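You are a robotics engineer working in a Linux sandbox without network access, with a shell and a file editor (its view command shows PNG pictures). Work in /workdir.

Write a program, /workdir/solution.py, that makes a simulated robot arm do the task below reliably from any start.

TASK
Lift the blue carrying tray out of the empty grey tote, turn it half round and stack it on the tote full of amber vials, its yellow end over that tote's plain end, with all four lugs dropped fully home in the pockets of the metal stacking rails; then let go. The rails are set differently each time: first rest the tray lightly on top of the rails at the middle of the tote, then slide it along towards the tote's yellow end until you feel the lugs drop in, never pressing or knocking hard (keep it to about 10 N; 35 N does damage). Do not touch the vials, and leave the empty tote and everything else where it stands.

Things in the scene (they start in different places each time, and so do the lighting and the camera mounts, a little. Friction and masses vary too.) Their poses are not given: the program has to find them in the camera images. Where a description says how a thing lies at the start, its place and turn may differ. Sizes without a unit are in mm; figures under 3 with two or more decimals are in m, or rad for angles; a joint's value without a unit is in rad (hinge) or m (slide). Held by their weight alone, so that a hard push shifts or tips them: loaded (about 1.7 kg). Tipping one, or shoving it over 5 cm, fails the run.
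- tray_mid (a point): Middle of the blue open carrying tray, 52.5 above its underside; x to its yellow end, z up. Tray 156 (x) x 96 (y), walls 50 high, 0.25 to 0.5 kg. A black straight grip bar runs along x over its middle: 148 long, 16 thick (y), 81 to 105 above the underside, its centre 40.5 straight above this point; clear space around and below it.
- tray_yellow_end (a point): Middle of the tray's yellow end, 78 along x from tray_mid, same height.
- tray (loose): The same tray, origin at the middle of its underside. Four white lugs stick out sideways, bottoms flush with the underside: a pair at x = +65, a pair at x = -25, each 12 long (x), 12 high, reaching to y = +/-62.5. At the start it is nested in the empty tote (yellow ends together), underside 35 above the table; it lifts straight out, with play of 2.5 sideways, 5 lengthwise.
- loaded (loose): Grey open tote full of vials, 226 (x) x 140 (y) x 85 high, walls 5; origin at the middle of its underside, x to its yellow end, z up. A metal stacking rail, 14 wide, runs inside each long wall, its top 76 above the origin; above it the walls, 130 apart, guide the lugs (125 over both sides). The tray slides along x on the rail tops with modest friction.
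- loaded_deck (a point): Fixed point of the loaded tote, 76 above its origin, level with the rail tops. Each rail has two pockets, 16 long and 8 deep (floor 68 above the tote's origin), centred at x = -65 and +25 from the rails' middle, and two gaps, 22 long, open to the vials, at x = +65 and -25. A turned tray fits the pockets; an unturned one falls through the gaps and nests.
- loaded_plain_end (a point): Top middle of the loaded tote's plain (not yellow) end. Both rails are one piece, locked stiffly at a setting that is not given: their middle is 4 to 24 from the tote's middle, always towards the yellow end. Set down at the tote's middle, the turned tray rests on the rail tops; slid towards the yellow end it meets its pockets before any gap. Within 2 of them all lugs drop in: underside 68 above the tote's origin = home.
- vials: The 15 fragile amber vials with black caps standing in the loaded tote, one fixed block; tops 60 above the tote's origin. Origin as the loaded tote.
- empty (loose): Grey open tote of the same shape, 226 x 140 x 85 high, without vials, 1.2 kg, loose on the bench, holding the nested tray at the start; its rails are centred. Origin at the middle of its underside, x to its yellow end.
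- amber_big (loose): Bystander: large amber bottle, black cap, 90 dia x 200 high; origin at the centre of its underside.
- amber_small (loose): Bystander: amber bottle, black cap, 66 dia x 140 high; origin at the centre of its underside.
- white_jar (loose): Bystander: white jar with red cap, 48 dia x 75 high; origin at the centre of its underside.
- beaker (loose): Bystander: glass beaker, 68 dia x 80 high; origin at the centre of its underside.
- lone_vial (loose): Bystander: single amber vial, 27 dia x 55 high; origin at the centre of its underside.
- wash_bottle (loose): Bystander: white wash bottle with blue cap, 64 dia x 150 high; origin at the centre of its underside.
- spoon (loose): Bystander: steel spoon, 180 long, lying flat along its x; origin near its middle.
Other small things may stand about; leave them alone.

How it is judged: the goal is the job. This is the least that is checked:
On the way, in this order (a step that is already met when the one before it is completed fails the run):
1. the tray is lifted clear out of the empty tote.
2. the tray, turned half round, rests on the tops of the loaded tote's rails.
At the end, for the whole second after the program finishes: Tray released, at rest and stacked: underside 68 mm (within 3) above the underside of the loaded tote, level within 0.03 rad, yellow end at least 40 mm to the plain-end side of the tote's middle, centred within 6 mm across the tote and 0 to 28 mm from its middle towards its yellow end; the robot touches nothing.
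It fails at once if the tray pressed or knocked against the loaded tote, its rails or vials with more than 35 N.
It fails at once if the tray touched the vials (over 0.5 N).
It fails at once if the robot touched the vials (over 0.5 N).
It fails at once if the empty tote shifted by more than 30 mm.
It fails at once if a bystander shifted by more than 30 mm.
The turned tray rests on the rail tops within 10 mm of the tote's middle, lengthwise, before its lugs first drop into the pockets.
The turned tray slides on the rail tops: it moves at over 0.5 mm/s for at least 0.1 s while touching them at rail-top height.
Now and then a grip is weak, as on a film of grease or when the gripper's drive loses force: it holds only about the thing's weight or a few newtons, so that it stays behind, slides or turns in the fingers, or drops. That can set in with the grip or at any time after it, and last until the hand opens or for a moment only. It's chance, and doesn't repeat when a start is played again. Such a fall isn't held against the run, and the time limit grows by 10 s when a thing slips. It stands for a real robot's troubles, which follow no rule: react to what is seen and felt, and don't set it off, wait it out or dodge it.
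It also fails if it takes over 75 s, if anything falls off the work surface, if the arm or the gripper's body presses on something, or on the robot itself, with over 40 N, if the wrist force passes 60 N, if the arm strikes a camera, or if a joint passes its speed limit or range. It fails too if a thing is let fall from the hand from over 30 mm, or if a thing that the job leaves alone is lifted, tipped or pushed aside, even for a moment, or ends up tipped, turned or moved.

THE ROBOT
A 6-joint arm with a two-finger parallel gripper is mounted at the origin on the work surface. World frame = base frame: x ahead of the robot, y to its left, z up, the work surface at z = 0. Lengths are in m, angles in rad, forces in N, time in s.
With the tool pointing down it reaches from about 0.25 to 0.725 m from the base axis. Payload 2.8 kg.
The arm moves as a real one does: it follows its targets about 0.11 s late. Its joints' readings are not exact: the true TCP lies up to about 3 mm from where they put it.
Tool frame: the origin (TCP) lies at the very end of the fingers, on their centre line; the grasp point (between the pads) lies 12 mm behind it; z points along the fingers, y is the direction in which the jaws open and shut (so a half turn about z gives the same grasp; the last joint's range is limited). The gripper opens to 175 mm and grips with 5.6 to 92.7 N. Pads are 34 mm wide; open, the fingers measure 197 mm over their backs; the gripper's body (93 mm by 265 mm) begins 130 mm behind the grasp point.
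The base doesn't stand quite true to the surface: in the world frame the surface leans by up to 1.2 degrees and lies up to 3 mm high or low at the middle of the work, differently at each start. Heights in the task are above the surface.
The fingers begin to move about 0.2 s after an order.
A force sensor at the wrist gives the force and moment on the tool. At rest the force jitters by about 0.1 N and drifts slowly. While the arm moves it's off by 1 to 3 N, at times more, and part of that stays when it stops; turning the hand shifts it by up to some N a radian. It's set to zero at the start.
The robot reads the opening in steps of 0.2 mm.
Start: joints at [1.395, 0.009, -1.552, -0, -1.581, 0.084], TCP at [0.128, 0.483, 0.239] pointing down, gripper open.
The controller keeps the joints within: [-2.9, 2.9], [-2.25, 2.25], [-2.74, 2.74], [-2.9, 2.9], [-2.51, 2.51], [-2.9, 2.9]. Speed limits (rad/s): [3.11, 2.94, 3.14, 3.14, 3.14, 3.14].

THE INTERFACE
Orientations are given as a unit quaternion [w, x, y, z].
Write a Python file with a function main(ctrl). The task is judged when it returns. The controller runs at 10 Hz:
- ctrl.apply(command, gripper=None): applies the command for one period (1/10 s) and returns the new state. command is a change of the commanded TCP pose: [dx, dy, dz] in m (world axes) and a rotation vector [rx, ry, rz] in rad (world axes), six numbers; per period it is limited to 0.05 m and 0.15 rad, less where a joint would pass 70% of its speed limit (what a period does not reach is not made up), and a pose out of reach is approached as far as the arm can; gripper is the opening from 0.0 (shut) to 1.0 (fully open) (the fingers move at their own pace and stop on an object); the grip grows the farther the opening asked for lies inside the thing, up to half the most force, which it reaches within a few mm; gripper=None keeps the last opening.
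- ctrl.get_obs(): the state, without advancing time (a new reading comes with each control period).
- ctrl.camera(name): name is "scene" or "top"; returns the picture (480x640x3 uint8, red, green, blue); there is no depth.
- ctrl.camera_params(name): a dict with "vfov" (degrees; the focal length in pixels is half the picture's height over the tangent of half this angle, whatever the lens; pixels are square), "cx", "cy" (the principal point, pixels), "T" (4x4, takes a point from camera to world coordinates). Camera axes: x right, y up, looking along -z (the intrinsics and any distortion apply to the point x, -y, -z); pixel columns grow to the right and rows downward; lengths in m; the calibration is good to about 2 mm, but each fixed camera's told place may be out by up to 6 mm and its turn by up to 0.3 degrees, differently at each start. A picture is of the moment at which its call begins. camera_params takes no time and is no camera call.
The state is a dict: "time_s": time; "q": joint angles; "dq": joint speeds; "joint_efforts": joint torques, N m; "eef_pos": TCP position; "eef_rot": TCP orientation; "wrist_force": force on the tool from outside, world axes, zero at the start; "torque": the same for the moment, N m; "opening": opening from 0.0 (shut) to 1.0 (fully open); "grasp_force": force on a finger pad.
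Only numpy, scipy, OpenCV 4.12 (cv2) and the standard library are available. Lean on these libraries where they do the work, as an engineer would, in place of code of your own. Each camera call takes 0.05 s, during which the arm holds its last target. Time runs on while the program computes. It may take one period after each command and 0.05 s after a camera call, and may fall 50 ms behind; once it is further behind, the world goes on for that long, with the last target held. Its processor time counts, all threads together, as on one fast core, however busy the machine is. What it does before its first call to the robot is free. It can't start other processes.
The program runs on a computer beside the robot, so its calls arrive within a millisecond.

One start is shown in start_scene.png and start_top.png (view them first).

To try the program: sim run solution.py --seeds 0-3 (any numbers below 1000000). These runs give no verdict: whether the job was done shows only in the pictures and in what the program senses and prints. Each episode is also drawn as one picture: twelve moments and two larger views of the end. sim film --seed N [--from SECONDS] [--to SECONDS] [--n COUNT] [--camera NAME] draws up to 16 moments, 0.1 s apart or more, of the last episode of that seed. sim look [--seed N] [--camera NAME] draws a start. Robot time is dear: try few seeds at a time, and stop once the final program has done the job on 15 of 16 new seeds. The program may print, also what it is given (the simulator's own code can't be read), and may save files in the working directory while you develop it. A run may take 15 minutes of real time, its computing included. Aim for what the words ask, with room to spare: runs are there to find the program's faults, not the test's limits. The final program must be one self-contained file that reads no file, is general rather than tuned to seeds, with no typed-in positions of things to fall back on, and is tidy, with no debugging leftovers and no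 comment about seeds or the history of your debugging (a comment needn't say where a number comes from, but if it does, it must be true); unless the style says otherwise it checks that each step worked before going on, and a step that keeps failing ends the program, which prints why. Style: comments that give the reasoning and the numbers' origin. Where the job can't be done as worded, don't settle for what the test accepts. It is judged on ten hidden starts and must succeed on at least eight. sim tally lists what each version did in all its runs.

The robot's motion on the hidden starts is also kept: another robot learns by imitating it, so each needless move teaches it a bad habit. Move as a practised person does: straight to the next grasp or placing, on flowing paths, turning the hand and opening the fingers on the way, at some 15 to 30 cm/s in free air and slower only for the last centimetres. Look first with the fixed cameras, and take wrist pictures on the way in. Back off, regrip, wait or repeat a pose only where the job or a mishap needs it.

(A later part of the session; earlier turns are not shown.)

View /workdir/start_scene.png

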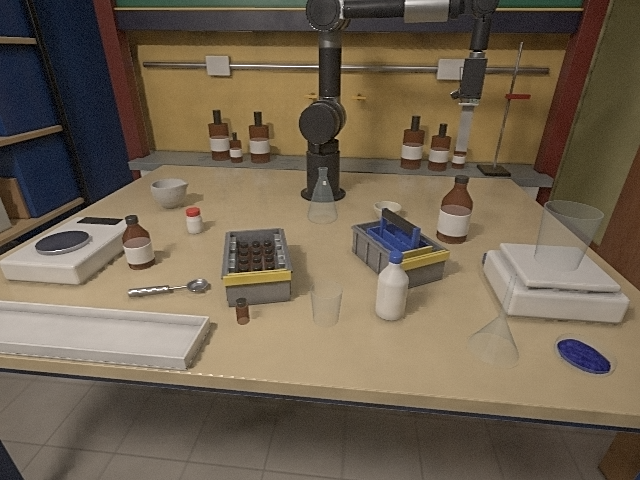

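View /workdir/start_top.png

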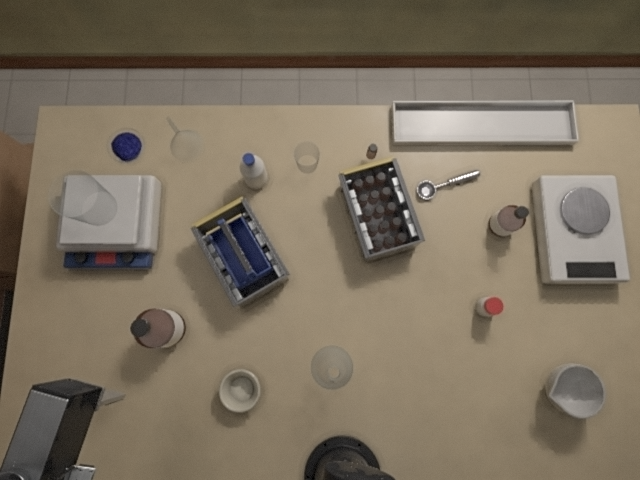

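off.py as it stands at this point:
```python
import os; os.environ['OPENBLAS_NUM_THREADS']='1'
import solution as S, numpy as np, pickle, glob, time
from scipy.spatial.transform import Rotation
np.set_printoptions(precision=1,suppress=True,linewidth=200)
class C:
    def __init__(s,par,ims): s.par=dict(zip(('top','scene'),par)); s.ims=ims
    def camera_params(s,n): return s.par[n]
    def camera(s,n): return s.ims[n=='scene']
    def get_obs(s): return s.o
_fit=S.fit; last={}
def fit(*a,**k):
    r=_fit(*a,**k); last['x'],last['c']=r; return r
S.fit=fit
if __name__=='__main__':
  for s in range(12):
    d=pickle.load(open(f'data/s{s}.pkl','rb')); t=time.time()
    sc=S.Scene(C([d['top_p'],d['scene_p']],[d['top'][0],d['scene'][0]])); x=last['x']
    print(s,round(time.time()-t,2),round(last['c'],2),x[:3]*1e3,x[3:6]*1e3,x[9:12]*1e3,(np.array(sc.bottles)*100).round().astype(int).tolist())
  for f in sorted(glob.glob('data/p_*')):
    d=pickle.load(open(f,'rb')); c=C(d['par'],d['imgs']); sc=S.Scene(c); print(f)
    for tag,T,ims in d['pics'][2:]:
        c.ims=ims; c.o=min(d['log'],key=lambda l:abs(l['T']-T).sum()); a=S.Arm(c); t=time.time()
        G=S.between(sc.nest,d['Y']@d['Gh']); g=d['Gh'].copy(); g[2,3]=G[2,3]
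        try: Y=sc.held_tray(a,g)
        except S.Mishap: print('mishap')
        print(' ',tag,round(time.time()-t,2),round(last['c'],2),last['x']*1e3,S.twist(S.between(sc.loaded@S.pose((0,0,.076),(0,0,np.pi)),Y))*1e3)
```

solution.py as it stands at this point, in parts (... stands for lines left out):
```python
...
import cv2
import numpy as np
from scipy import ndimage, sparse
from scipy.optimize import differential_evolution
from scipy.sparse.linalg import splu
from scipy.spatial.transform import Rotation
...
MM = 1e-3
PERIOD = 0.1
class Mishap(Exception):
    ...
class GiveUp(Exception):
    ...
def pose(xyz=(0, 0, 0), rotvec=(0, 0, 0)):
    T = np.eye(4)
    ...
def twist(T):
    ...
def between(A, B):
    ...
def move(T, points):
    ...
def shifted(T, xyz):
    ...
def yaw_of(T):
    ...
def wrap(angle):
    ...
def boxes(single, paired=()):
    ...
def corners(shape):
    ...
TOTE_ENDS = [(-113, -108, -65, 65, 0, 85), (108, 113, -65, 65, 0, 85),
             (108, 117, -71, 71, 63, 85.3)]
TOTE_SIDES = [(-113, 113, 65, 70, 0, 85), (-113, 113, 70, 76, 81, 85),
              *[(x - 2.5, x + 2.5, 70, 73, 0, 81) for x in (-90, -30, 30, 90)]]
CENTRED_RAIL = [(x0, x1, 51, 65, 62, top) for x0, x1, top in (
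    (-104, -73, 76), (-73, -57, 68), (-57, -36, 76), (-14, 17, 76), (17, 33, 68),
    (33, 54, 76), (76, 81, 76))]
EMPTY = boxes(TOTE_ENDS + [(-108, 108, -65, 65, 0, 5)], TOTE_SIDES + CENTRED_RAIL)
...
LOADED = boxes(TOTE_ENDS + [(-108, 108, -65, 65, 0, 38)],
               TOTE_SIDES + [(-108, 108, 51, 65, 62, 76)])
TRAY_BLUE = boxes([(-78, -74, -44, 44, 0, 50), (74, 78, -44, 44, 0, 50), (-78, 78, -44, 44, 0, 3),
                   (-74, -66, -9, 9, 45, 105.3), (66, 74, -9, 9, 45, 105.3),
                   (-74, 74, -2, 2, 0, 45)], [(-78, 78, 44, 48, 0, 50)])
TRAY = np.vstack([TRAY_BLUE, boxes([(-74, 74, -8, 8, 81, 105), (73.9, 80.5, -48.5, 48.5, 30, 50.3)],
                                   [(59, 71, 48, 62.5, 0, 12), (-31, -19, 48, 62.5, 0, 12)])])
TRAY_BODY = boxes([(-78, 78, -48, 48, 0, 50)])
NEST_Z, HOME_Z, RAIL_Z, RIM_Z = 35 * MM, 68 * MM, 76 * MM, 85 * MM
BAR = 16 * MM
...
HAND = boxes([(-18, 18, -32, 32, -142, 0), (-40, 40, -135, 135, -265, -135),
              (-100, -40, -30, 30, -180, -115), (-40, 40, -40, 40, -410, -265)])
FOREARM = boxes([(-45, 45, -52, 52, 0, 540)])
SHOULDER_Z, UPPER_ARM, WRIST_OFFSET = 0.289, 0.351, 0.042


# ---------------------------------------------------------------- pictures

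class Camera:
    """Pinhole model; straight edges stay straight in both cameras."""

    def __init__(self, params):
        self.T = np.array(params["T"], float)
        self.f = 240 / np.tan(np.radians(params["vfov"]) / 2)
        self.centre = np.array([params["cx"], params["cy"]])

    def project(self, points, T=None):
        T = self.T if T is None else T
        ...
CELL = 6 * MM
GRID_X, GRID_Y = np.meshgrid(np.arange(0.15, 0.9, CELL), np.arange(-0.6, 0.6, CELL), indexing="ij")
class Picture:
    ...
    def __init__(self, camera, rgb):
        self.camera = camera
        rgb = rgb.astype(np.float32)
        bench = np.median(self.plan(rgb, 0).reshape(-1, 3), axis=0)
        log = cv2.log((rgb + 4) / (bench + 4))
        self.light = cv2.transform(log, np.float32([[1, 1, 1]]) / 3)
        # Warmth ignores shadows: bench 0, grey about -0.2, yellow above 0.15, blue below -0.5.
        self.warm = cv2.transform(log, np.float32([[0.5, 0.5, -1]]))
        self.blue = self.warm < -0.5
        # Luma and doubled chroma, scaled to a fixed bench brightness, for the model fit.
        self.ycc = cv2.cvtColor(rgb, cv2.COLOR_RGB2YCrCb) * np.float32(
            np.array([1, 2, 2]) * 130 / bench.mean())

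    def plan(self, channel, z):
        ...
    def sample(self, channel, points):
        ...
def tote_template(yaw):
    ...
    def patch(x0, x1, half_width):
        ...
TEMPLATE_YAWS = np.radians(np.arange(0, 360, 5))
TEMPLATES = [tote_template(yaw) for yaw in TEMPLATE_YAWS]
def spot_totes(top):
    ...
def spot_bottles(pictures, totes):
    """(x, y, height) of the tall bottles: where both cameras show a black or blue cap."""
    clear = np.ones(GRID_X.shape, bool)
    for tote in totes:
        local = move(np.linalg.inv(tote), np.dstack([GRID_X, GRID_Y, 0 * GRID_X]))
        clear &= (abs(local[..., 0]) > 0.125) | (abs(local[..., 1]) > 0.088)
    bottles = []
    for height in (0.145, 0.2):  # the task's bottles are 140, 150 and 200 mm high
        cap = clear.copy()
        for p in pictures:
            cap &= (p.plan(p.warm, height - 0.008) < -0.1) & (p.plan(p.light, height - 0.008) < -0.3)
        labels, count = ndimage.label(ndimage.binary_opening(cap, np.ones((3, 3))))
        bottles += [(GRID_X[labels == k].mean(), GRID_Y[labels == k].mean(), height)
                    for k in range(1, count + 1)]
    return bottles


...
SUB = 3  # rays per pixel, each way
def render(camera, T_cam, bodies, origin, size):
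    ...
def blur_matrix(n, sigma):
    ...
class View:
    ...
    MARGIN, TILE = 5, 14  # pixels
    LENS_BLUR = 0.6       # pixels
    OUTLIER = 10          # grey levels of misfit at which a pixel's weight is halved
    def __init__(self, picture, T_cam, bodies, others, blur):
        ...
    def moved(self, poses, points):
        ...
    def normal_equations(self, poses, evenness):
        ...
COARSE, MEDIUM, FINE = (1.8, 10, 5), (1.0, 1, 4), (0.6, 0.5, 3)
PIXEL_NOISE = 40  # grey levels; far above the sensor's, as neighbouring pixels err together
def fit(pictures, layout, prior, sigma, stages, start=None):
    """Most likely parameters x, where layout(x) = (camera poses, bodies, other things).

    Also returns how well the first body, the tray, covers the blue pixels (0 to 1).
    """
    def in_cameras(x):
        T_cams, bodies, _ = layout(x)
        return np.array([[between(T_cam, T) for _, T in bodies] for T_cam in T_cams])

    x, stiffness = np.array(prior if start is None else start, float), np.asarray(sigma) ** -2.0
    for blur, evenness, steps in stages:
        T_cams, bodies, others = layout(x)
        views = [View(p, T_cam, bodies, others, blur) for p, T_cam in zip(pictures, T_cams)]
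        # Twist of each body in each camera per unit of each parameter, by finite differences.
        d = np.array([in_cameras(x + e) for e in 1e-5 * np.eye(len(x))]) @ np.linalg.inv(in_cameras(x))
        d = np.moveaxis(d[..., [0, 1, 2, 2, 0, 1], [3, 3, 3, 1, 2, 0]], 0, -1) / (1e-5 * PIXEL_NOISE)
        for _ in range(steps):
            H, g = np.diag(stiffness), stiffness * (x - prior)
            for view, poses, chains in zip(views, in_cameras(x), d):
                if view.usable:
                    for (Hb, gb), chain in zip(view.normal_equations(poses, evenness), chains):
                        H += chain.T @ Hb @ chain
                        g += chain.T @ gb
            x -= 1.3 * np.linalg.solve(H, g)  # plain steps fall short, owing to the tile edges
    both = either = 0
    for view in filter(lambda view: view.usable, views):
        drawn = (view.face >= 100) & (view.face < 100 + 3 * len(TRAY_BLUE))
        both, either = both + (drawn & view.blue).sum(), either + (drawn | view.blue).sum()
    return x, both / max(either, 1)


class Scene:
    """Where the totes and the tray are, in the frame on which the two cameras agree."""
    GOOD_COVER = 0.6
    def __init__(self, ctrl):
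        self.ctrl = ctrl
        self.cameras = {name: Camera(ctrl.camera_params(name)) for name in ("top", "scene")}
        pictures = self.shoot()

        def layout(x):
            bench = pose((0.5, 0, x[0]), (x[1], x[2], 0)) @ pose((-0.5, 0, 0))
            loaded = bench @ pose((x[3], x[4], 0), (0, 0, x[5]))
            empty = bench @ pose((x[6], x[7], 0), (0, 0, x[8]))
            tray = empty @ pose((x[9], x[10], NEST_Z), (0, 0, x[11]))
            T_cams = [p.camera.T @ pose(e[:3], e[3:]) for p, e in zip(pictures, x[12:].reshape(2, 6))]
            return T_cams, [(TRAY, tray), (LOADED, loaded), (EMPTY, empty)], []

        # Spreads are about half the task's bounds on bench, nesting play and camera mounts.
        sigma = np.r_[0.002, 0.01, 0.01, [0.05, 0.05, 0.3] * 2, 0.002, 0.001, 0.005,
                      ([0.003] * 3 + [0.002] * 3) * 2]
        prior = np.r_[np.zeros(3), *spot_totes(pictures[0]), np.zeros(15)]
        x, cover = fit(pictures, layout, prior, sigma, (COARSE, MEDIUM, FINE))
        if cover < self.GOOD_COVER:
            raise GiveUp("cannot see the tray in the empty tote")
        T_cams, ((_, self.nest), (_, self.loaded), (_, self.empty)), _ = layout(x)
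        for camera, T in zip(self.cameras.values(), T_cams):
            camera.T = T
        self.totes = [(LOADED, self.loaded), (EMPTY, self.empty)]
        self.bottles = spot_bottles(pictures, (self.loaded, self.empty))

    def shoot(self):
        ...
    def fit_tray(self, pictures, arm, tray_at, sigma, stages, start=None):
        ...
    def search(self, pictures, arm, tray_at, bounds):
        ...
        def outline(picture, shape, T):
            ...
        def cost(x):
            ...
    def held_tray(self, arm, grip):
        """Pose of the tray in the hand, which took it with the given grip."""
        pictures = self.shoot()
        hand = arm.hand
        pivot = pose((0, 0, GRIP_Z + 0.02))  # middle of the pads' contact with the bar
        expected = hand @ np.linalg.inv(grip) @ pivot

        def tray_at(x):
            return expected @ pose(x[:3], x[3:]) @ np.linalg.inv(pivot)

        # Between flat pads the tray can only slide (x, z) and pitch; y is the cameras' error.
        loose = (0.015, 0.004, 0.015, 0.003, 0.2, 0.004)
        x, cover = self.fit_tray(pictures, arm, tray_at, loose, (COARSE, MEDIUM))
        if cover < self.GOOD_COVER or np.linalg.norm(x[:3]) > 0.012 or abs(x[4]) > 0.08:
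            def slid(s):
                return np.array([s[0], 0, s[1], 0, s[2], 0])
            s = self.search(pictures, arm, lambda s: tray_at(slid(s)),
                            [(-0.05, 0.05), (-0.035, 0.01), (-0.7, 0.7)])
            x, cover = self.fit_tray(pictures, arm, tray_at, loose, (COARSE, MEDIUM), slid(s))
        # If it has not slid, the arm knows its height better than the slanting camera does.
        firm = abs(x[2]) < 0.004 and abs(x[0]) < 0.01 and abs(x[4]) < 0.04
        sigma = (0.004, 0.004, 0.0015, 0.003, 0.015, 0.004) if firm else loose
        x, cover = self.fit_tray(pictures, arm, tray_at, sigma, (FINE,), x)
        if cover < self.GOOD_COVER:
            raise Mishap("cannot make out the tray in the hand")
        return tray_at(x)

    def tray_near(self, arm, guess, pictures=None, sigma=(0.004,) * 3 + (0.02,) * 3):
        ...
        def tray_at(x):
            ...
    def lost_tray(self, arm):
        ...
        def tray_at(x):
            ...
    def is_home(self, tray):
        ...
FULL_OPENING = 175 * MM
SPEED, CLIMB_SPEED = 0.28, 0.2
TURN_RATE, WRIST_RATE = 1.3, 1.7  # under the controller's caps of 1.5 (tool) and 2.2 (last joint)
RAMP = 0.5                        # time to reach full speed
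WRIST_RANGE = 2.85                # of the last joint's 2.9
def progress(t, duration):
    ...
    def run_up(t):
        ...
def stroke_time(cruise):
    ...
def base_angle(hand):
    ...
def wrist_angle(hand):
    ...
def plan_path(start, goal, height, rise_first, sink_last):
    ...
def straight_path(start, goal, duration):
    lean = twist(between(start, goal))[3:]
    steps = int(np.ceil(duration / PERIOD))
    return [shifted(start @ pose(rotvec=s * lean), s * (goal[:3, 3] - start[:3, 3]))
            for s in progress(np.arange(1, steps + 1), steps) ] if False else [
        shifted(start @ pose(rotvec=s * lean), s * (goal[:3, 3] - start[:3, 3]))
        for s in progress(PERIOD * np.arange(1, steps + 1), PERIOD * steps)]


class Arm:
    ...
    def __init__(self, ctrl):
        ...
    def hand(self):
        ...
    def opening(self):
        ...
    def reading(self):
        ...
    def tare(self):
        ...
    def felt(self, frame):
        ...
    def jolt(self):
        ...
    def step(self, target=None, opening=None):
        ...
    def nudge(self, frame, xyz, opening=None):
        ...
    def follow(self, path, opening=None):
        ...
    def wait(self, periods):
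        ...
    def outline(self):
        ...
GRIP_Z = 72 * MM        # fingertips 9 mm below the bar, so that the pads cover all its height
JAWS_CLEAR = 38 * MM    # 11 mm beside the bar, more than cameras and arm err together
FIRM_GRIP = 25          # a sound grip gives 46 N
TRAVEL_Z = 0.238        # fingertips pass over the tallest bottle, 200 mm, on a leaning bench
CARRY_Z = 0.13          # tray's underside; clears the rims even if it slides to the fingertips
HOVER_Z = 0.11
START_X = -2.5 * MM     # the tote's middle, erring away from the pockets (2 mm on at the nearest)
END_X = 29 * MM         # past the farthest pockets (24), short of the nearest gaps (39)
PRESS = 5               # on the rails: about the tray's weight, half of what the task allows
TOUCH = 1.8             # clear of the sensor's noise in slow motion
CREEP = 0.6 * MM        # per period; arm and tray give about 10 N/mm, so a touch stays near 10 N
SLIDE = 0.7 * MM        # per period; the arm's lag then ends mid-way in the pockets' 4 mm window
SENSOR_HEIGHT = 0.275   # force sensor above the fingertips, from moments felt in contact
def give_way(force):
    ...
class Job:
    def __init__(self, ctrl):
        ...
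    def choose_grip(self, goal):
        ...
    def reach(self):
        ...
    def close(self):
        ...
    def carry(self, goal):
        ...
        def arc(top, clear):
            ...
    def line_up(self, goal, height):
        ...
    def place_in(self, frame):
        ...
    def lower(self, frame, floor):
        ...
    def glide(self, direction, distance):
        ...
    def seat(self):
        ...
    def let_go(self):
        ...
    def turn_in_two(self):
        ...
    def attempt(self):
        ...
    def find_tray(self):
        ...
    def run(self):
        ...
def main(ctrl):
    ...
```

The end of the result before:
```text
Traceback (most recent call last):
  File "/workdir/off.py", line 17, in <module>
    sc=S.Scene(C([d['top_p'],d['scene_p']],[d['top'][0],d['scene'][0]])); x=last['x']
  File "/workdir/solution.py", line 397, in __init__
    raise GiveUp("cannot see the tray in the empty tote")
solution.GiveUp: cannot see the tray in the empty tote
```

```bash
cd /workdir; sed -i 's/^S.fit=fit/S.fit=fit; S.Scene.GOOD_COVER=float(os.environ.get("GC",S.Scene.GOOD_COVER))/' off.py; GC=0.1 python3 off.py
```

```text
0 0.97 0.21 [-11.1 107.5 291.5] [ 419.8  398.4 5696.9] [ 13.7   5.4 -73.9] [[42, -59, 14], [41, -57, 20], [59, -59, 20]]
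Traceback (most recent call last):
  File "/workdir/off.py", line 17, in <module>
    sc=S.Scene(C([d['top_p'],d['scene_p']],[d['top'][0],d['scene'][0]])); x=last['x']
  File "/workdir/solution.py", line 397, in __init__
    raise GiveUp("cannot see the tray in the empty tote")
solution.GiveUp: cannot see the tray in the empty tote
```

```bash
cd /workdir; python3 - <<'E'
s=open('solution.py').read()
s=s.replace("/ (1e-5 * PIXEL_NOISE)","/ 1e-5").replace("H += chain.T @ Hb @ chain","H += chain.T @ Hb @ chain / PIXEL_NOISE ** 2").replace("g += chain.T @ gb","g += chain.T @ gb / PIXEL_NOISE ** 2")
a=s.index("    return [shifted(start @ pose(rotvec=s * lean)"); b=s.index("class Arm")
s=s[:a]+'''    return [shifted(start @ pose(rotvec=s * lean), s * (goal[:3, 3] - start[:3, 3]))
            for s in progress(PERIOD * np.arange(1, steps + 1), PERIOD * steps)]


'''+s[b:]
open('solution.py','w').write(s)
E
GC=0.1 python3 off.py
```

```text
0 0.89 0.79 [ 3.  10.2 -3.4] [ 464.2  280.5 5992.3] [ 0.8 -0.1  0.8] [[48, -59, 14], [64, -59, 14], [79, 26, 14], [47, -54, 20], [61, -57, 20]]
1 0.88 0.84 [-1.2  5.3  9.8] [ 570.4 -263.7  269.9] [-0.9  0.  -0.6] [[48, -58, 14], [61, -57, 14], [65, -57, 14], [47, -54, 20], [61, -56, 20], [89, -45, 20]]
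2 0.89 0.82 [-0.3 18.8  4.1] [ 578.4  150.9 6038. ] [1.8 0.3 0.7] [[48, -58, 14], [64, -57, 14], [78, 26, 14], [47, -54, 20], [60, -55, 20]]
3 0.88 0.81 [-2.   3.2 -9.4] [ 505.4 -269.3   44.5] [-0.6 -0.1 -0.6] [[47, -59, 14], [25, -50, 20], [47, -55, 20]]
4 0.91 0.75 [0.6 0.5 8.9] [ 452.7  291.3 6023.2] [ 0.1  0.5 -1.5] [[48, -59, 14], [47, -55, 20]]
5 0.97 0.8 [-2.4 18.6 -0.1] [ 557.1 -230.2 6152.8] [ 2.7 -0.1 -0.9] [[48, -59, 14], [62, -59, 14], [74, 25, 14], [47, -55, 20], [60, -55, 20], [88, -42, 20]]
6 0.91 0.75 [0.3 0.7 9.5] [ 569.1  250.1 6210.2] [-0.8 -0.6 -3. ] [[49, -59, 14], [48, -55, 20]]
7 0.97 0.78 [ 0.3 14.9 -3.1] [ 522.5 -268.4 6118.2] [-0.3  0.2 -1. ] [[48, -58, 14], [47, -54, 20], [61, -57, 20]]
8 0.93 0.68 [-0.2 -3.4  7.5] [509.9 237.7 166.4] [ 0.  -0.6  0.4] [[49, -59, 14], [74, 22, 14], [48, -54, 20], [72, 22, 20]]
9 0.85 0.78 [-1.1  2.9  2.4] [ 608.9 -115.8  164.5] [ 0.2  0.2 -1. ] [[48, -59, 14], [77, 23, 14], [48, -54, 20], [64, -58, 20]]
10 0.81 0.74 [-0.3  7.8  6.2] [ 639.9  161.  6071. ] [1.9 0.3 0.4] [[48, -59, 14], [63, -58, 14], [48, -54, 20], [62, -56, 20], [89, -41, 20]]
11 0.85 0.81 [ 0.  -9.7 -4.1] [ 499.9  141.1 6001.3] [-1.1 -0.4  0.3] [[48, -59, 14], [76, 25, 14], [47, -55, 20]]
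data/p_1.1952.pkl
  lift 0.13 0.6 [ 1.6 -0.1 -0.  -0.2 -4.9 -1. ] [-123.3  330.4   49.4    0.6   -6.4  933.8]
  carry 0.16 0.48 [ 1.  -1.7  1.5  0.1 -1.4 -0.7] [ 3.4 -2.2 47.2  0.9 -2.6 -2.6]
  carry 0.16 0.45 [ 1.  -1.9  1.4  0.1 -0.9 -1.6] [ 3.4 -2.6 27.1  0.8 -2.  -3.3]
  down 0.16 0.46 [ 0.9 -1.9  1.5 -0.3 -4.5 -1. ] [ 3.6 -2.7 10.5 -0.  -5.2 -2.6]
data/p_1.2176.pkl
  lift 0.18 0.79 [ 0.5 -4.2 -0.1 -0.9  0.7 -1.1] [ -84.7  318.5   48.9   -1.5    0.1 -659.2]
  carry 0.12 0.79 [ 2.  -1.4  0.  -0.6  4.5 -0.3] [ 3.7 -1.8 45.5 -1.5  4.4 -4. ]
  carry 0.12 0.78 [ 1.6 -1.7  0.2 -0.4  0.3 -0.2] [ 3.7 -2.2 25.7 -1.3  0.2 -3.7]
  down 0.12 0.78 [ 1.8 -1.8  0.3 -0.2  3.7 -0.3] [ 3.5 -2.3  7.1 -1.1  4.1 -3.6]
data/p_1.2178.pkl
  lift 0.19 0.8 [-0.5  2.4  0.6 -0.2  5.7 -0.7] [  -18.8  -580.8    49.6     7.6     1.5 -2117.8]
  carry 0.17 0.69 [-8.5 -2.8 -0.1  0.3  3.3 -0.6] [ -5.1  -5.1  45.1   3.5   2.8 418.4]
  carry 0.18 0.68 [-8.8 -3.5 -0.1 -0.2  4.  -0.4] [ -5.   -5.8  25.    2.7   3.4 418.3]
  down 0.18 0.72 [-7.6 -3.7 -0.1 -0.2  2.4 -0.7] [ -3.8  -5.4  11.5   3.3   2.1 417.9]
```

```bash
cd /workdir; cat > t5.py <<'E'
from off import *
import cv2
rows=[]
J=lambda x,k:cv2.applyColorMap(np.clip(128+x*k,0,255).astype(np.uint8),cv2.COLORMAP_JET)
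d=pickle.load(open('data/p_1.1952.pkl','rb')); sets=[(d['par'],d['pics'][4][2])]
for s in (6,8):
    d=pickle.load(open(f'data/s{s}.pkl','rb')); sets.append(([d['top_p'],d['scene_p']],[d['top'][0],d['scene'][0]]))
for par,ims in sets:
    r=[];r2=[]
    for p,im in zip(par,ims):
        P=S.Picture(S.Camera(p),im); v=im[...,::-1].copy(); v[P.blue]=(255,0,255); v[(P.warm<-.35)&~P.blue]=(255,255,0); v[(P.warm>-.35)&(P.warm<-.1)&(P.light<-.3)]=(0,255,0)
        r.append(v[110:400]); r2.append(J(np.log((im[...,0]+4.)/(im[...,1]+4.))-.1,400)[110:400])
    rows+= [np.hstack(r),np.hstack(r2)]
cv2.imwrite('z.png',np.vstack(rows))
E
python3 t5.py
```

View /workdir/z.png

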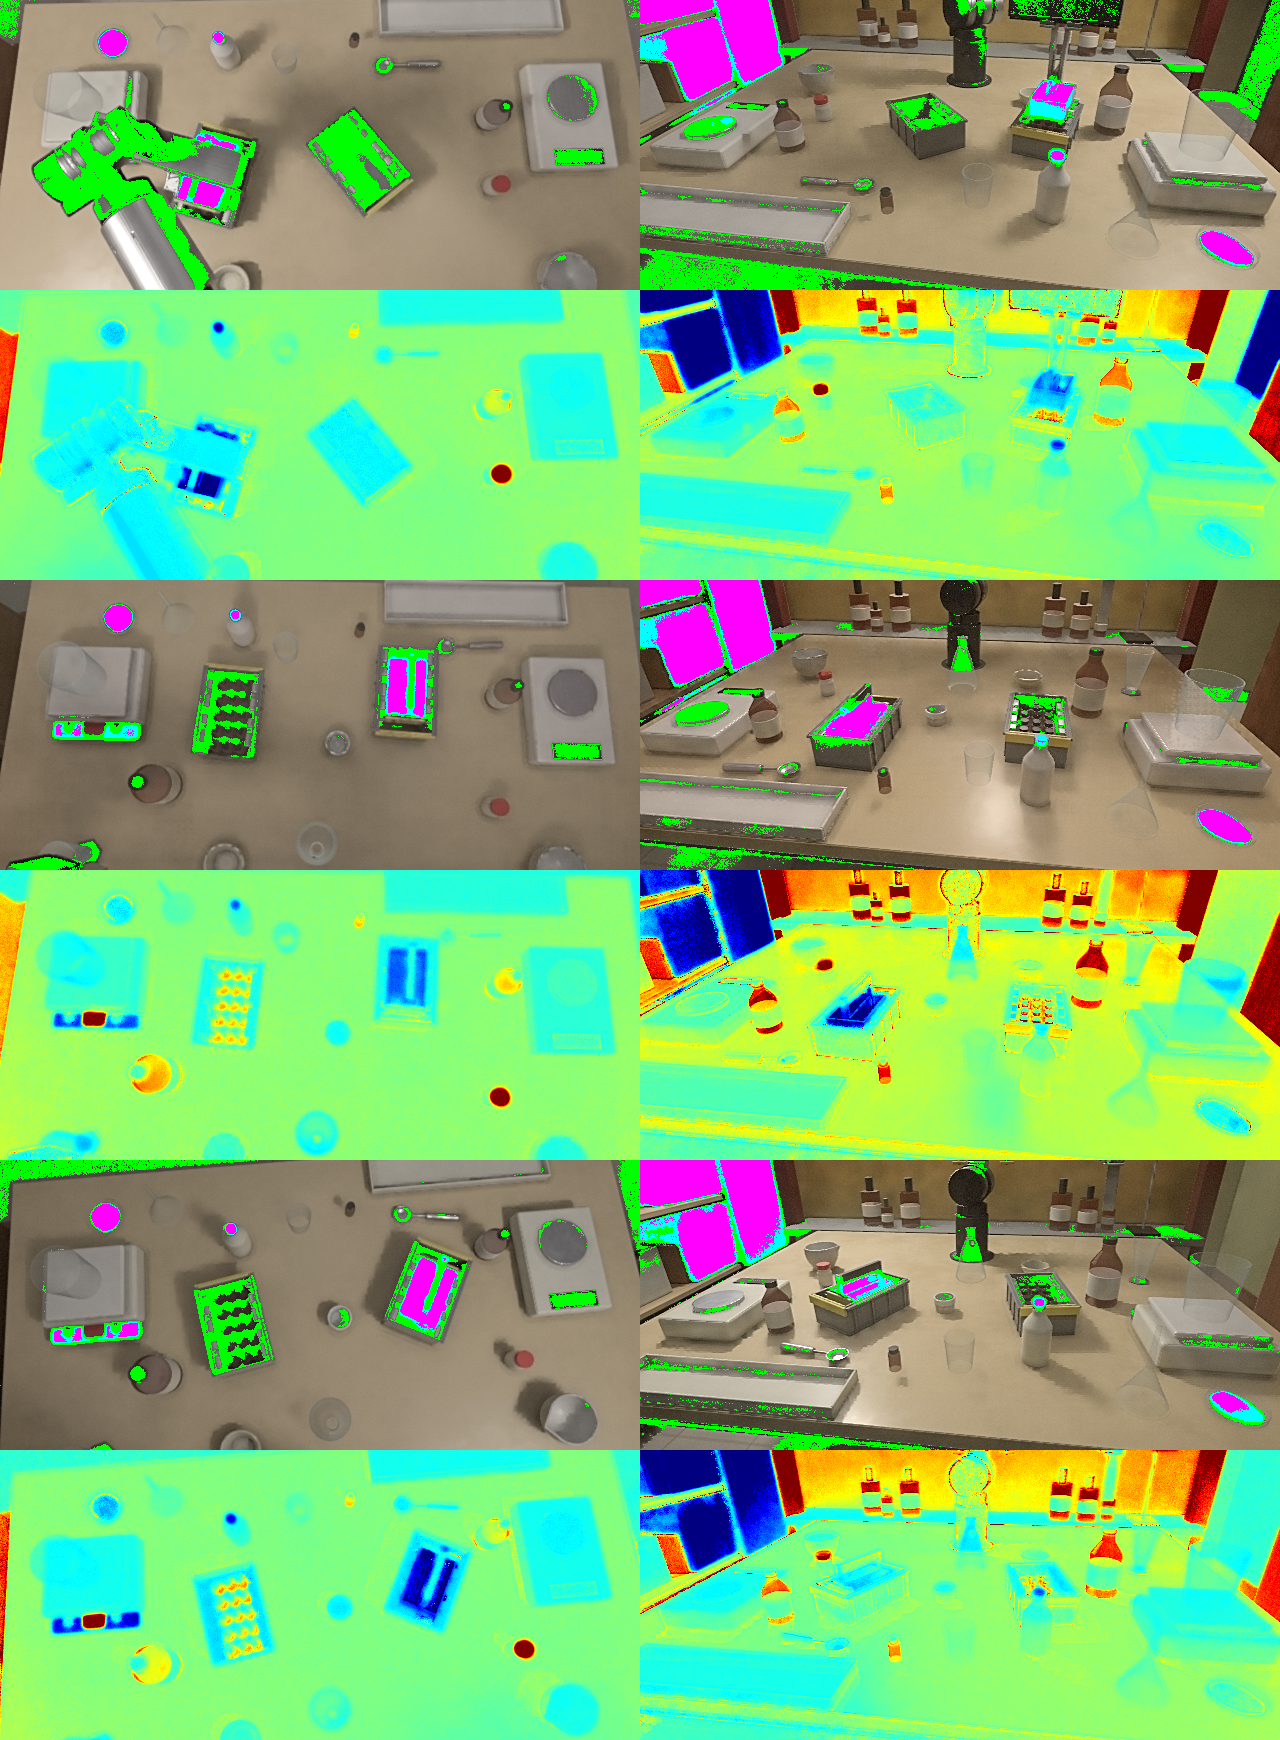

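```bash
cd /workdir; python3 - <<'E'
s=open('solution.py').read()
s=s.replace('''    def __init__(self, params):
''','''    def __init__(self, params, blue_below):
        self.blue_below = blue_below
''')
s=s.replace('''yellow above 0.15, blue below -0.5.''','''yellow above 0.15, blue far lower.''')
s=s.replace('''        self.blue = self.warm < -0.5
''','''        self.blue = self.warm < camera.blue_below
        self.red = log[..., 0] - log[..., 1]
''')
s=s.replace('''        self.cameras = {name: Camera(ctrl.camera_params(name)) for name in ("top", "scene")}
''','''        # Glare pales the colours in the slanting scene camera, so it needs less to count as blue.
        self.cameras = {"top": Camera(ctrl.camera_params("top"), -0.45),
                        "scene": Camera(ctrl.camera_params("scene"), -0.3)}
''')
a=s.index("    bottles = []\n"); b=s.index("    return bottles")
s=s[:a]+'''    top, scene = pictures
    bottles = []
    for height, amber in ((0.14, True), (0.15, False), (0.2, True)):
        z = height - 0.006
        if amber:
            cap = ((top.plan(top.warm, z) < -0.05) & (top.plan(top.light, z) < -0.2)
                   & (scene.plan(scene.light, z) < -0.3) & (scene.plan(scene.red, 0.75 * z) > 0.07))
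        else:
            cap = (top.plan(top.warm, z) < -0.4) & (scene.plan(scene.warm, z) < -0.25)
        labels, count = ndimage.label(ndimage.binary_opening(cap & clear, np.ones((2, 2))))
        bottles += [(GRID_X[labels == k].mean(), GRID_Y[labels == k].mean(), height)
                    for k in range(1, count + 1)]
'''+s[b:]
s=s.replace("where both cameras show a black or blue cap.","a blue cap, or a black one on amber, in both cameras.").replace('"""(x, y, height) of the tall bottles: a','"""(x, y, height) of the tall bottles: a')
s=s.replace("GOOD_COVER = 0.6","GOOD_COVER = 0.5").replace("abs(x[0]) < 0.01 and","abs(x[0]) < 0.014 and").replace("sigma = (0.004, 0.004, 0.0015,","sigma = (0.006, 0.004, 0.0015,").replace("np.linalg.norm(x[:3]) > 0.012","np.linalg.norm(x[:3]) > 0.014")
open('solution.py','w').write(s)
E
python3 off.py
cat > hook.py <<'E'

# ---- dev harness
import pickle
np.set_printoptions(precision=1,suppress=True,linewidth=200)
LOG=dict(log=[],pics=[],ev=[]); TAG=['']; JOB=[None]
def _wrap(cls,name,show=None):
    f=getattr(cls,name)
    def g(self,*a,**k):
        old=TAG[0]; TAG[0]=name
        if cls is Job: JOB[0]=self
        try:
            r=f(self,*a,**k)
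            if show: print('%.1f'%self.ctrl.get_obs()['time_s'] if cls is Scene else '%.1f'%self.arm.state['time_s'],name,show(self,r))
            return r
        finally: TAG[0]=old
    setattr(cls,name,g)
_fit=fit; LAST={}
def fit(*a,**k):
    r=_fit(*a,**k); LAST['x'],LAST['c']=r; return r
_pl=lambda s,r:(r if not isinstance(r,float) else round(r*1e3,1),s.place_in(s.scene.loaded)*1e3)
for n in ('reach','close','carry','let_go'): _wrap(Job,n)
_wrap(Job,'line_up');_wrap(Job,'seat');_wrap(Job,'lower',lambda s,r:s.place_in(s.scene.loaded)*1e3);_wrap(Job,'glide',_pl)
_wrap(Scene,'held_tray',lambda s,r:'%s %.2f'%(LAST['x']*1e3,LAST['c']))
_wrap(Scene,'tray_near',lambda s,r:'%s %.2f %s'%(LAST['x']*1e3,LAST['c'],None if r is None else twist(between(s.loaded@pose(rotvec=(0,0,np.pi)),r))*1e3))
_step=Arm.step
def step(s,target=None,opening=None):
    try: _step(s,target,opening)
    finally:
        j=JOB[0]; LOG['log'].append(dict(s.state,tag=TAG[0],cmd=s.target,T=s.hand,g=opening,zero=s.zero,grip=j.grip,tray=j.tray,hold=s.holding))
Arm.step=step
_shoot=Scene.shoot
class Spy:
    def __init__(s,c): s.c=c
    def __getattr__(s,n): return getattr(s.c,n)
    def camera(s,n):
        o=s.c.get_obs(); im=s.c.camera(n); LOG['pics'].append((n,TAG[0],o,im)); return im
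_main=main
def main(ctrl):
    LOG['par']=[ctrl.camera_params(n) for n in ('top','scene')]
    try: _main(Spy(ctrl))
    finally:
        j=JOB[0]
        if j: LOG.update(L=j.scene.loaded,E=j.scene.empty)
        m={}
        for l in LOG['log']:
            if l['tag'] in('close','lower','glide','seat'): m[l['tag']]=np.maximum(m.get(l['tag'],0),abs((l['wrist_force']-l['zero'][:3])@(l['tray'] if l['tag']=='close' else LOG['L'])[:3,:3]))
        print('maxF',*[f'{k}{v}' for k,v in m.items()],'mingrip %.0f'%min([l['grasp_force'] for l in LOG['log'] if l['hold']]+[99]))
        k='%.5f'%LOG['par'][0]['T'][2,3]; print('key',k); pickle.dump(LOG,open('data/r_%s.pkl'%k,'wb'))
E
cat > run.sh <<'E'
#!/bin/bash
cat solution.py hook.py $2 > dev.py; sim run dev.py --seeds $1 | tee log.txt | grep -v -e 'printed:' -e key -e drawn | sed 's/(forces smoothed.*limit)//'
python3 - <<'P'
import re,os
for s,k in re.findall(r'seed (\d+): .*?key ([\d.]+)',open('log.txt').read(),re.S): os.rename(f'data/r_{k}.pkl',f'data/r{s}.pkl')
P
grep drawn log.txt | tail -1
E
chmod +x run.sh
cat > pl.py <<'E'
import pickle,sys,numpy as np
np.set_printoptions(precision=1,suppress=True,linewidth=200,floatmode='fixed',sign=' ')
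d=pickle.load(open(f'data/r{sys.argv[1]}.pkl','rb'))
for l in d['log']:
    if not float(sys.argv[2])<=l['time_s']<=float(sys.argv[3]): continue
    B=l['tray'] if l['tag'] in('reach','close','carry') else d['L']; iv=np.linalg.inv(B); gi=np.linalg.inv(l['grip'])
    print('%.1f'%l['time_s'],l['tag'],(iv@l['cmd']@gi)[:3,3]*1e3,(iv@l['T']@gi)[:3,3]*1e3,'F',(l['wrist_force']-l['zero'][:3])@B[:3,:3],'M',(l['torque']-l['zero'][3:])@B[:3,:3]*10,'%.1f %.0f'%(l['opening']*175,l['grasp_force']))
E
./run.sh 0-3
```

```text
0 0.92 0.8 [ 3.  10.2 -3.4] [ 464.2  280.5 5992.3] [ 0.8 -0.1  0.8] [[61, -42, 14], [79, 26, 15], [38, 47, 20]]
1 0.95 0.81 [-1.2  5.3  9.8] [ 570.4 -263.7  269.9] [-0.9  0.  -0.6] [[27, 35, 14], [63, -40, 14], [79, 31, 15], [28, 34, 20], [60, -55, 20]]
2 0.86 0.77 [-0.3 18.8  4.1] [ 578.4  150.9 6038. ] [1.8 0.3 0.7] [[37, 42, 14], [62, -42, 14], [78, 26, 15], [37, 40, 20], [60, -56, 20]]
3 0.83 0.79 [-2.   3.2 -9.4] [ 505.4 -269.3   44.5] [-0.6 -0.1 -0.6] [[23, 53, 14], [68, -46, 14], [68, -20, 14], [69, -20, 14], [78, 22, 15], [42, 47, 20], [49, 45, 20], [67, -18, 20]]
4 0.87 0.79 [0.6 0.5 8.9] [ 452.7  291.3 6023.2] [ 0.1  0.5 -1.5] [[22, 59, 14], [41, 58, 14], [59, -44, 14], [75, 31, 15], [41, 54, 20], [48, 51, 20], [57, -58, 20], [72, 29, 20]]
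5 0.87 0.78 [-2.4 18.6 -0.1] [ 557.1 -230.2 6152.8] [ 2.7 -0.1 -0.9] [[18, 57, 14], [24, 55, 14], [66, -44, 14], [69, -18, 14], [74, 25, 15], [18, -47, 20], [24, 53, 20], [43, 49, 20], [49, 47, 20]]
6 0.84 0.79 [0.3 0.7 9.5] [ 569.1  250.1 6210.2] [-0.8 -0.6 -3. ] [[39, 44, 14], [64, -46, 14], [80, 24, 15], [39, 41, 20]]
7 0.93 0.76 [ 0.3 14.9 -3.1] [ 522.5 -268.4 6118.2] [-0.3  0.2 -1. ] [[63, -46, 14], [78, 24, 15], [39, 46, 20], [62, -55, 20], [61, -57, 20]]
8 0.87 0.81 [-0.2 -3.4  7.5] [509.9 237.7 166.4] [ 0.  -0.6  0.4] [[66, -45, 14], [73, 22, 15], [17, 58, 20], [20, 54, 20], [41, 43, 20], [49, 42, 20], [65, -56, 20], [71, 21, 20]]
9 0.86 0.78 [-1.1  2.9  2.4] [ 608.9 -115.8  164.5] [ 0.2  0.2 -1. ] [[23, 52, 14], [62, -44, 14], [76, 23, 15], [42, 45, 20], [49, 44, 20], [58, -56, 20], [62, -56, 20]]
10 0.84 0.82 [-0.3  7.8  6.2] [ 639.9  161.  6071. ] [1.9 0.3 0.4] [[62, -46, 14], [82, 27, 15], [41, 44, 20]]
11 0.82 0.8 [ 0.  -9.7 -4.1] [ 499.9  141.1 6001.3] [-1.1 -0.4  0.3] [[38, 49, 14], [62, -45, 14], [76, 25, 15], [17, 57, 20], [38, 46, 20], [49, 44, 20], [57, -58, 20], [59, -57, 20], [64, -58, 20]]
data/p_1.1952.pkl
  lift 0.12 0.82 [ 2.2 -0.3 -0.2 -0.2 -5.  -0.9] [-122.8  330.8   49.2    0.6   -6.5  933.9]
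  carry 0.17 0.83 [ 1.  -1.7  1.5  0.1 -1.3 -0.7] [ 3.4 -2.2 47.2  0.9 -2.5 -2.5]
  carry 0.19 0.85 [ 1.1 -1.9  1.4  0.1 -0.8 -1.6] [ 3.4 -2.6 27.1  0.8 -1.9 -3.3]
  down 0.18 0.88 [ 1.  -1.9  1.5 -0.3 -4.4 -1. ] [ 3.6 -2.7 10.5 -0.  -5.1 -2.6]
data/p_1.2176.pkl
  lift 0.2 0.83 [ 0.5 -4.2 -0.1 -0.9  0.8 -1.1] [ -84.7  318.5   48.9   -1.4    0.2 -659.2]
  carry 0.13 0.87 [ 2.6 -1.3 -0.2 -0.6  4.4 -0.4] [ 4.3 -1.7 45.3 -1.4  4.3 -4. ]
  carry 0.13 0.87 [ 2.1 -1.6  0.  -0.4  0.3 -0.2] [ 4.2 -2.1 25.6 -1.3  0.2 -3.7]
  down 0.14 0.86 [ 2.3 -1.7  0.1 -0.2  3.7 -0.3] [ 4.  -2.2  6.9 -1.1  4.  -3.7]
data/p_1.2178.pkl
  lift 0.2 0.85 [-0.5  2.4  0.6 -0.2  5.7 -0.7] [  -18.8  -580.8    49.6     7.6     1.5 -2117.8]
  carry 0.18 0.8 [-8.9 -2.7  0.   0.3  3.2 -0.5] [ -5.5  -5.2  45.2   3.5   2.6 418.5]
  carry 0.18 0.81 [-9.3 -3.5  0.1 -0.2  3.7 -0.2] [ -5.5  -5.9  25.2   2.7   3.1 418.4]
  down 0.16 0.83 [-8.3 -3.6  0.1 -0.2  2.  -0.6] [ -4.5  -5.5  11.7   3.4   1.7 418. ]
seed 0: ran (26.74 s, 1.24 s of it while the program computed)
  peaks : {'wrist_N': 16.12, 'joint_speed': 0.42}
    mishap: the tray slipped out of the fingers
    7.5 tray_near [ 0.2 -1.   0.9 -5.3 -2.9 -0.9] 0.80 [-124.1  328.9   35.9   -3.5   -5.1  934.6]
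    mishap: the tray slipped out of the fingers
    11.8 tray_near [-0.2 -1.5  0.1 -3.1 -0.7  0.3] 0.81 [-123.   327.9   36.    -6.    -7.3  935. ]
    17.0 held_tray [ 2.1 -1.8  0.1  0.3  0.6 -1.6] 0.86
    19.7 lower [-2.3  0.4 78.3]
    23.2 glide (True, array([ 3.8,  0.2, 75.4]))
    24.1 lower [ 4.1  0.4 70.2]
    25.4 tray_near [-0.   0.7  0.6 12.7 -8.6 -1.5] 0.82 [-4.1  0.3 70.8 12.6 -7.1 -1.6]
    the tray is stacked
    maxF close[0.5 0.9 2.1] seat[2.8 4.7 4.2] lower[0.8 0.4 5.6] glide[ 4.   2.1 19.9] mingrip 0
seed 1: ran (19.4 s, 1.0 s of it while the program computed)
  peaks : {'wrist_N': 9.16, 'joint_speed': 0.33}
    9.3 held_tray [-5.  -4.1 -1.2  0.2  5.8 -0.5] 0.87
    11.9 lower [-2.5 -0.2 78.5]
    15.9 glide (True, array([16.7,  0.3, 76. ]))
    16.8 lower [16.7  0.3 70.1]
    18.1 tray_near [-0.3 -0.4  0.4  3.1 -2.7 -7. ] 0.88 [-17.   -0.7  70.5   2.7  -2.7  -6.9]
    the tray is stacked
    maxF close[0.4 0.5 0.9] seat[0.8 7.1 3.7] lower[0.5 0.6 3. ] glide[ 2.4  2.1 13.3] mingrip 46
seed 2: ran (21.27 s, 0.97 s of it while the program computed)
  peaks : {'wrist_N': 13.69, 'joint_speed': 0.24}
    9.0 held_tray [ 5.  -0.7  0.5 -0.4  1.9 -0.4] 0.90
    11.2 lower [-2.4  0.  81. ]
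    12.6 glide (True, array([-2.7, -4.3, 78.5]))
    13.7 lower [-2.3 -4.2 72.7]
    17.8 glide (True, array([ 8.2, -4.1, 70.5]))
    18.7 lower [ 8.2 -4.2 64.6]
    20.0 tray_near [ 0.2  0.8 -0.5  5.8 -7.  -4.4] 0.88 [-8.   5.1 64.1  6.1 -6.4 -4.7]
    the tray is stacked
    maxF close[0.6 1.7 4.4] seat[1.3 1.5 6.3] lower[1.4 0.9 8.8] glide[ 3.7  2.6 18.2] mingrip 46
seed 3: ran (19.38 s, 0.88 s of it while the program computed)
  peaks : {'wrist_N': 19.89, 'joint_speed': 0.44}
    8.0 held_tray [1.  1.  0.1 0.3 2.3 0.3] 0.84
    11.2 lower [-2.3  0.3 75.6]
    15.9 glide (True, array([14.2,  0.4, 73.8]))
    16.8 lower [13.8  0.5 67.8]
    18.1 tray_near [ 0.2  1.1 -0.4 13.7  3.7 -2.3] 0.86 [-13.6   0.5  67.4  13.6   5.   -2.3]
    the tray is stacked
    maxF close[0.2 2.  1.9] seat[1.4 0.8 4.2] lower[1.6 1.  7.5] glide[ 6.2  2.1 25. ] mingrip 46
4 run
seed 3 drawn, picture: /workdir/pics/film_19_3.png
```

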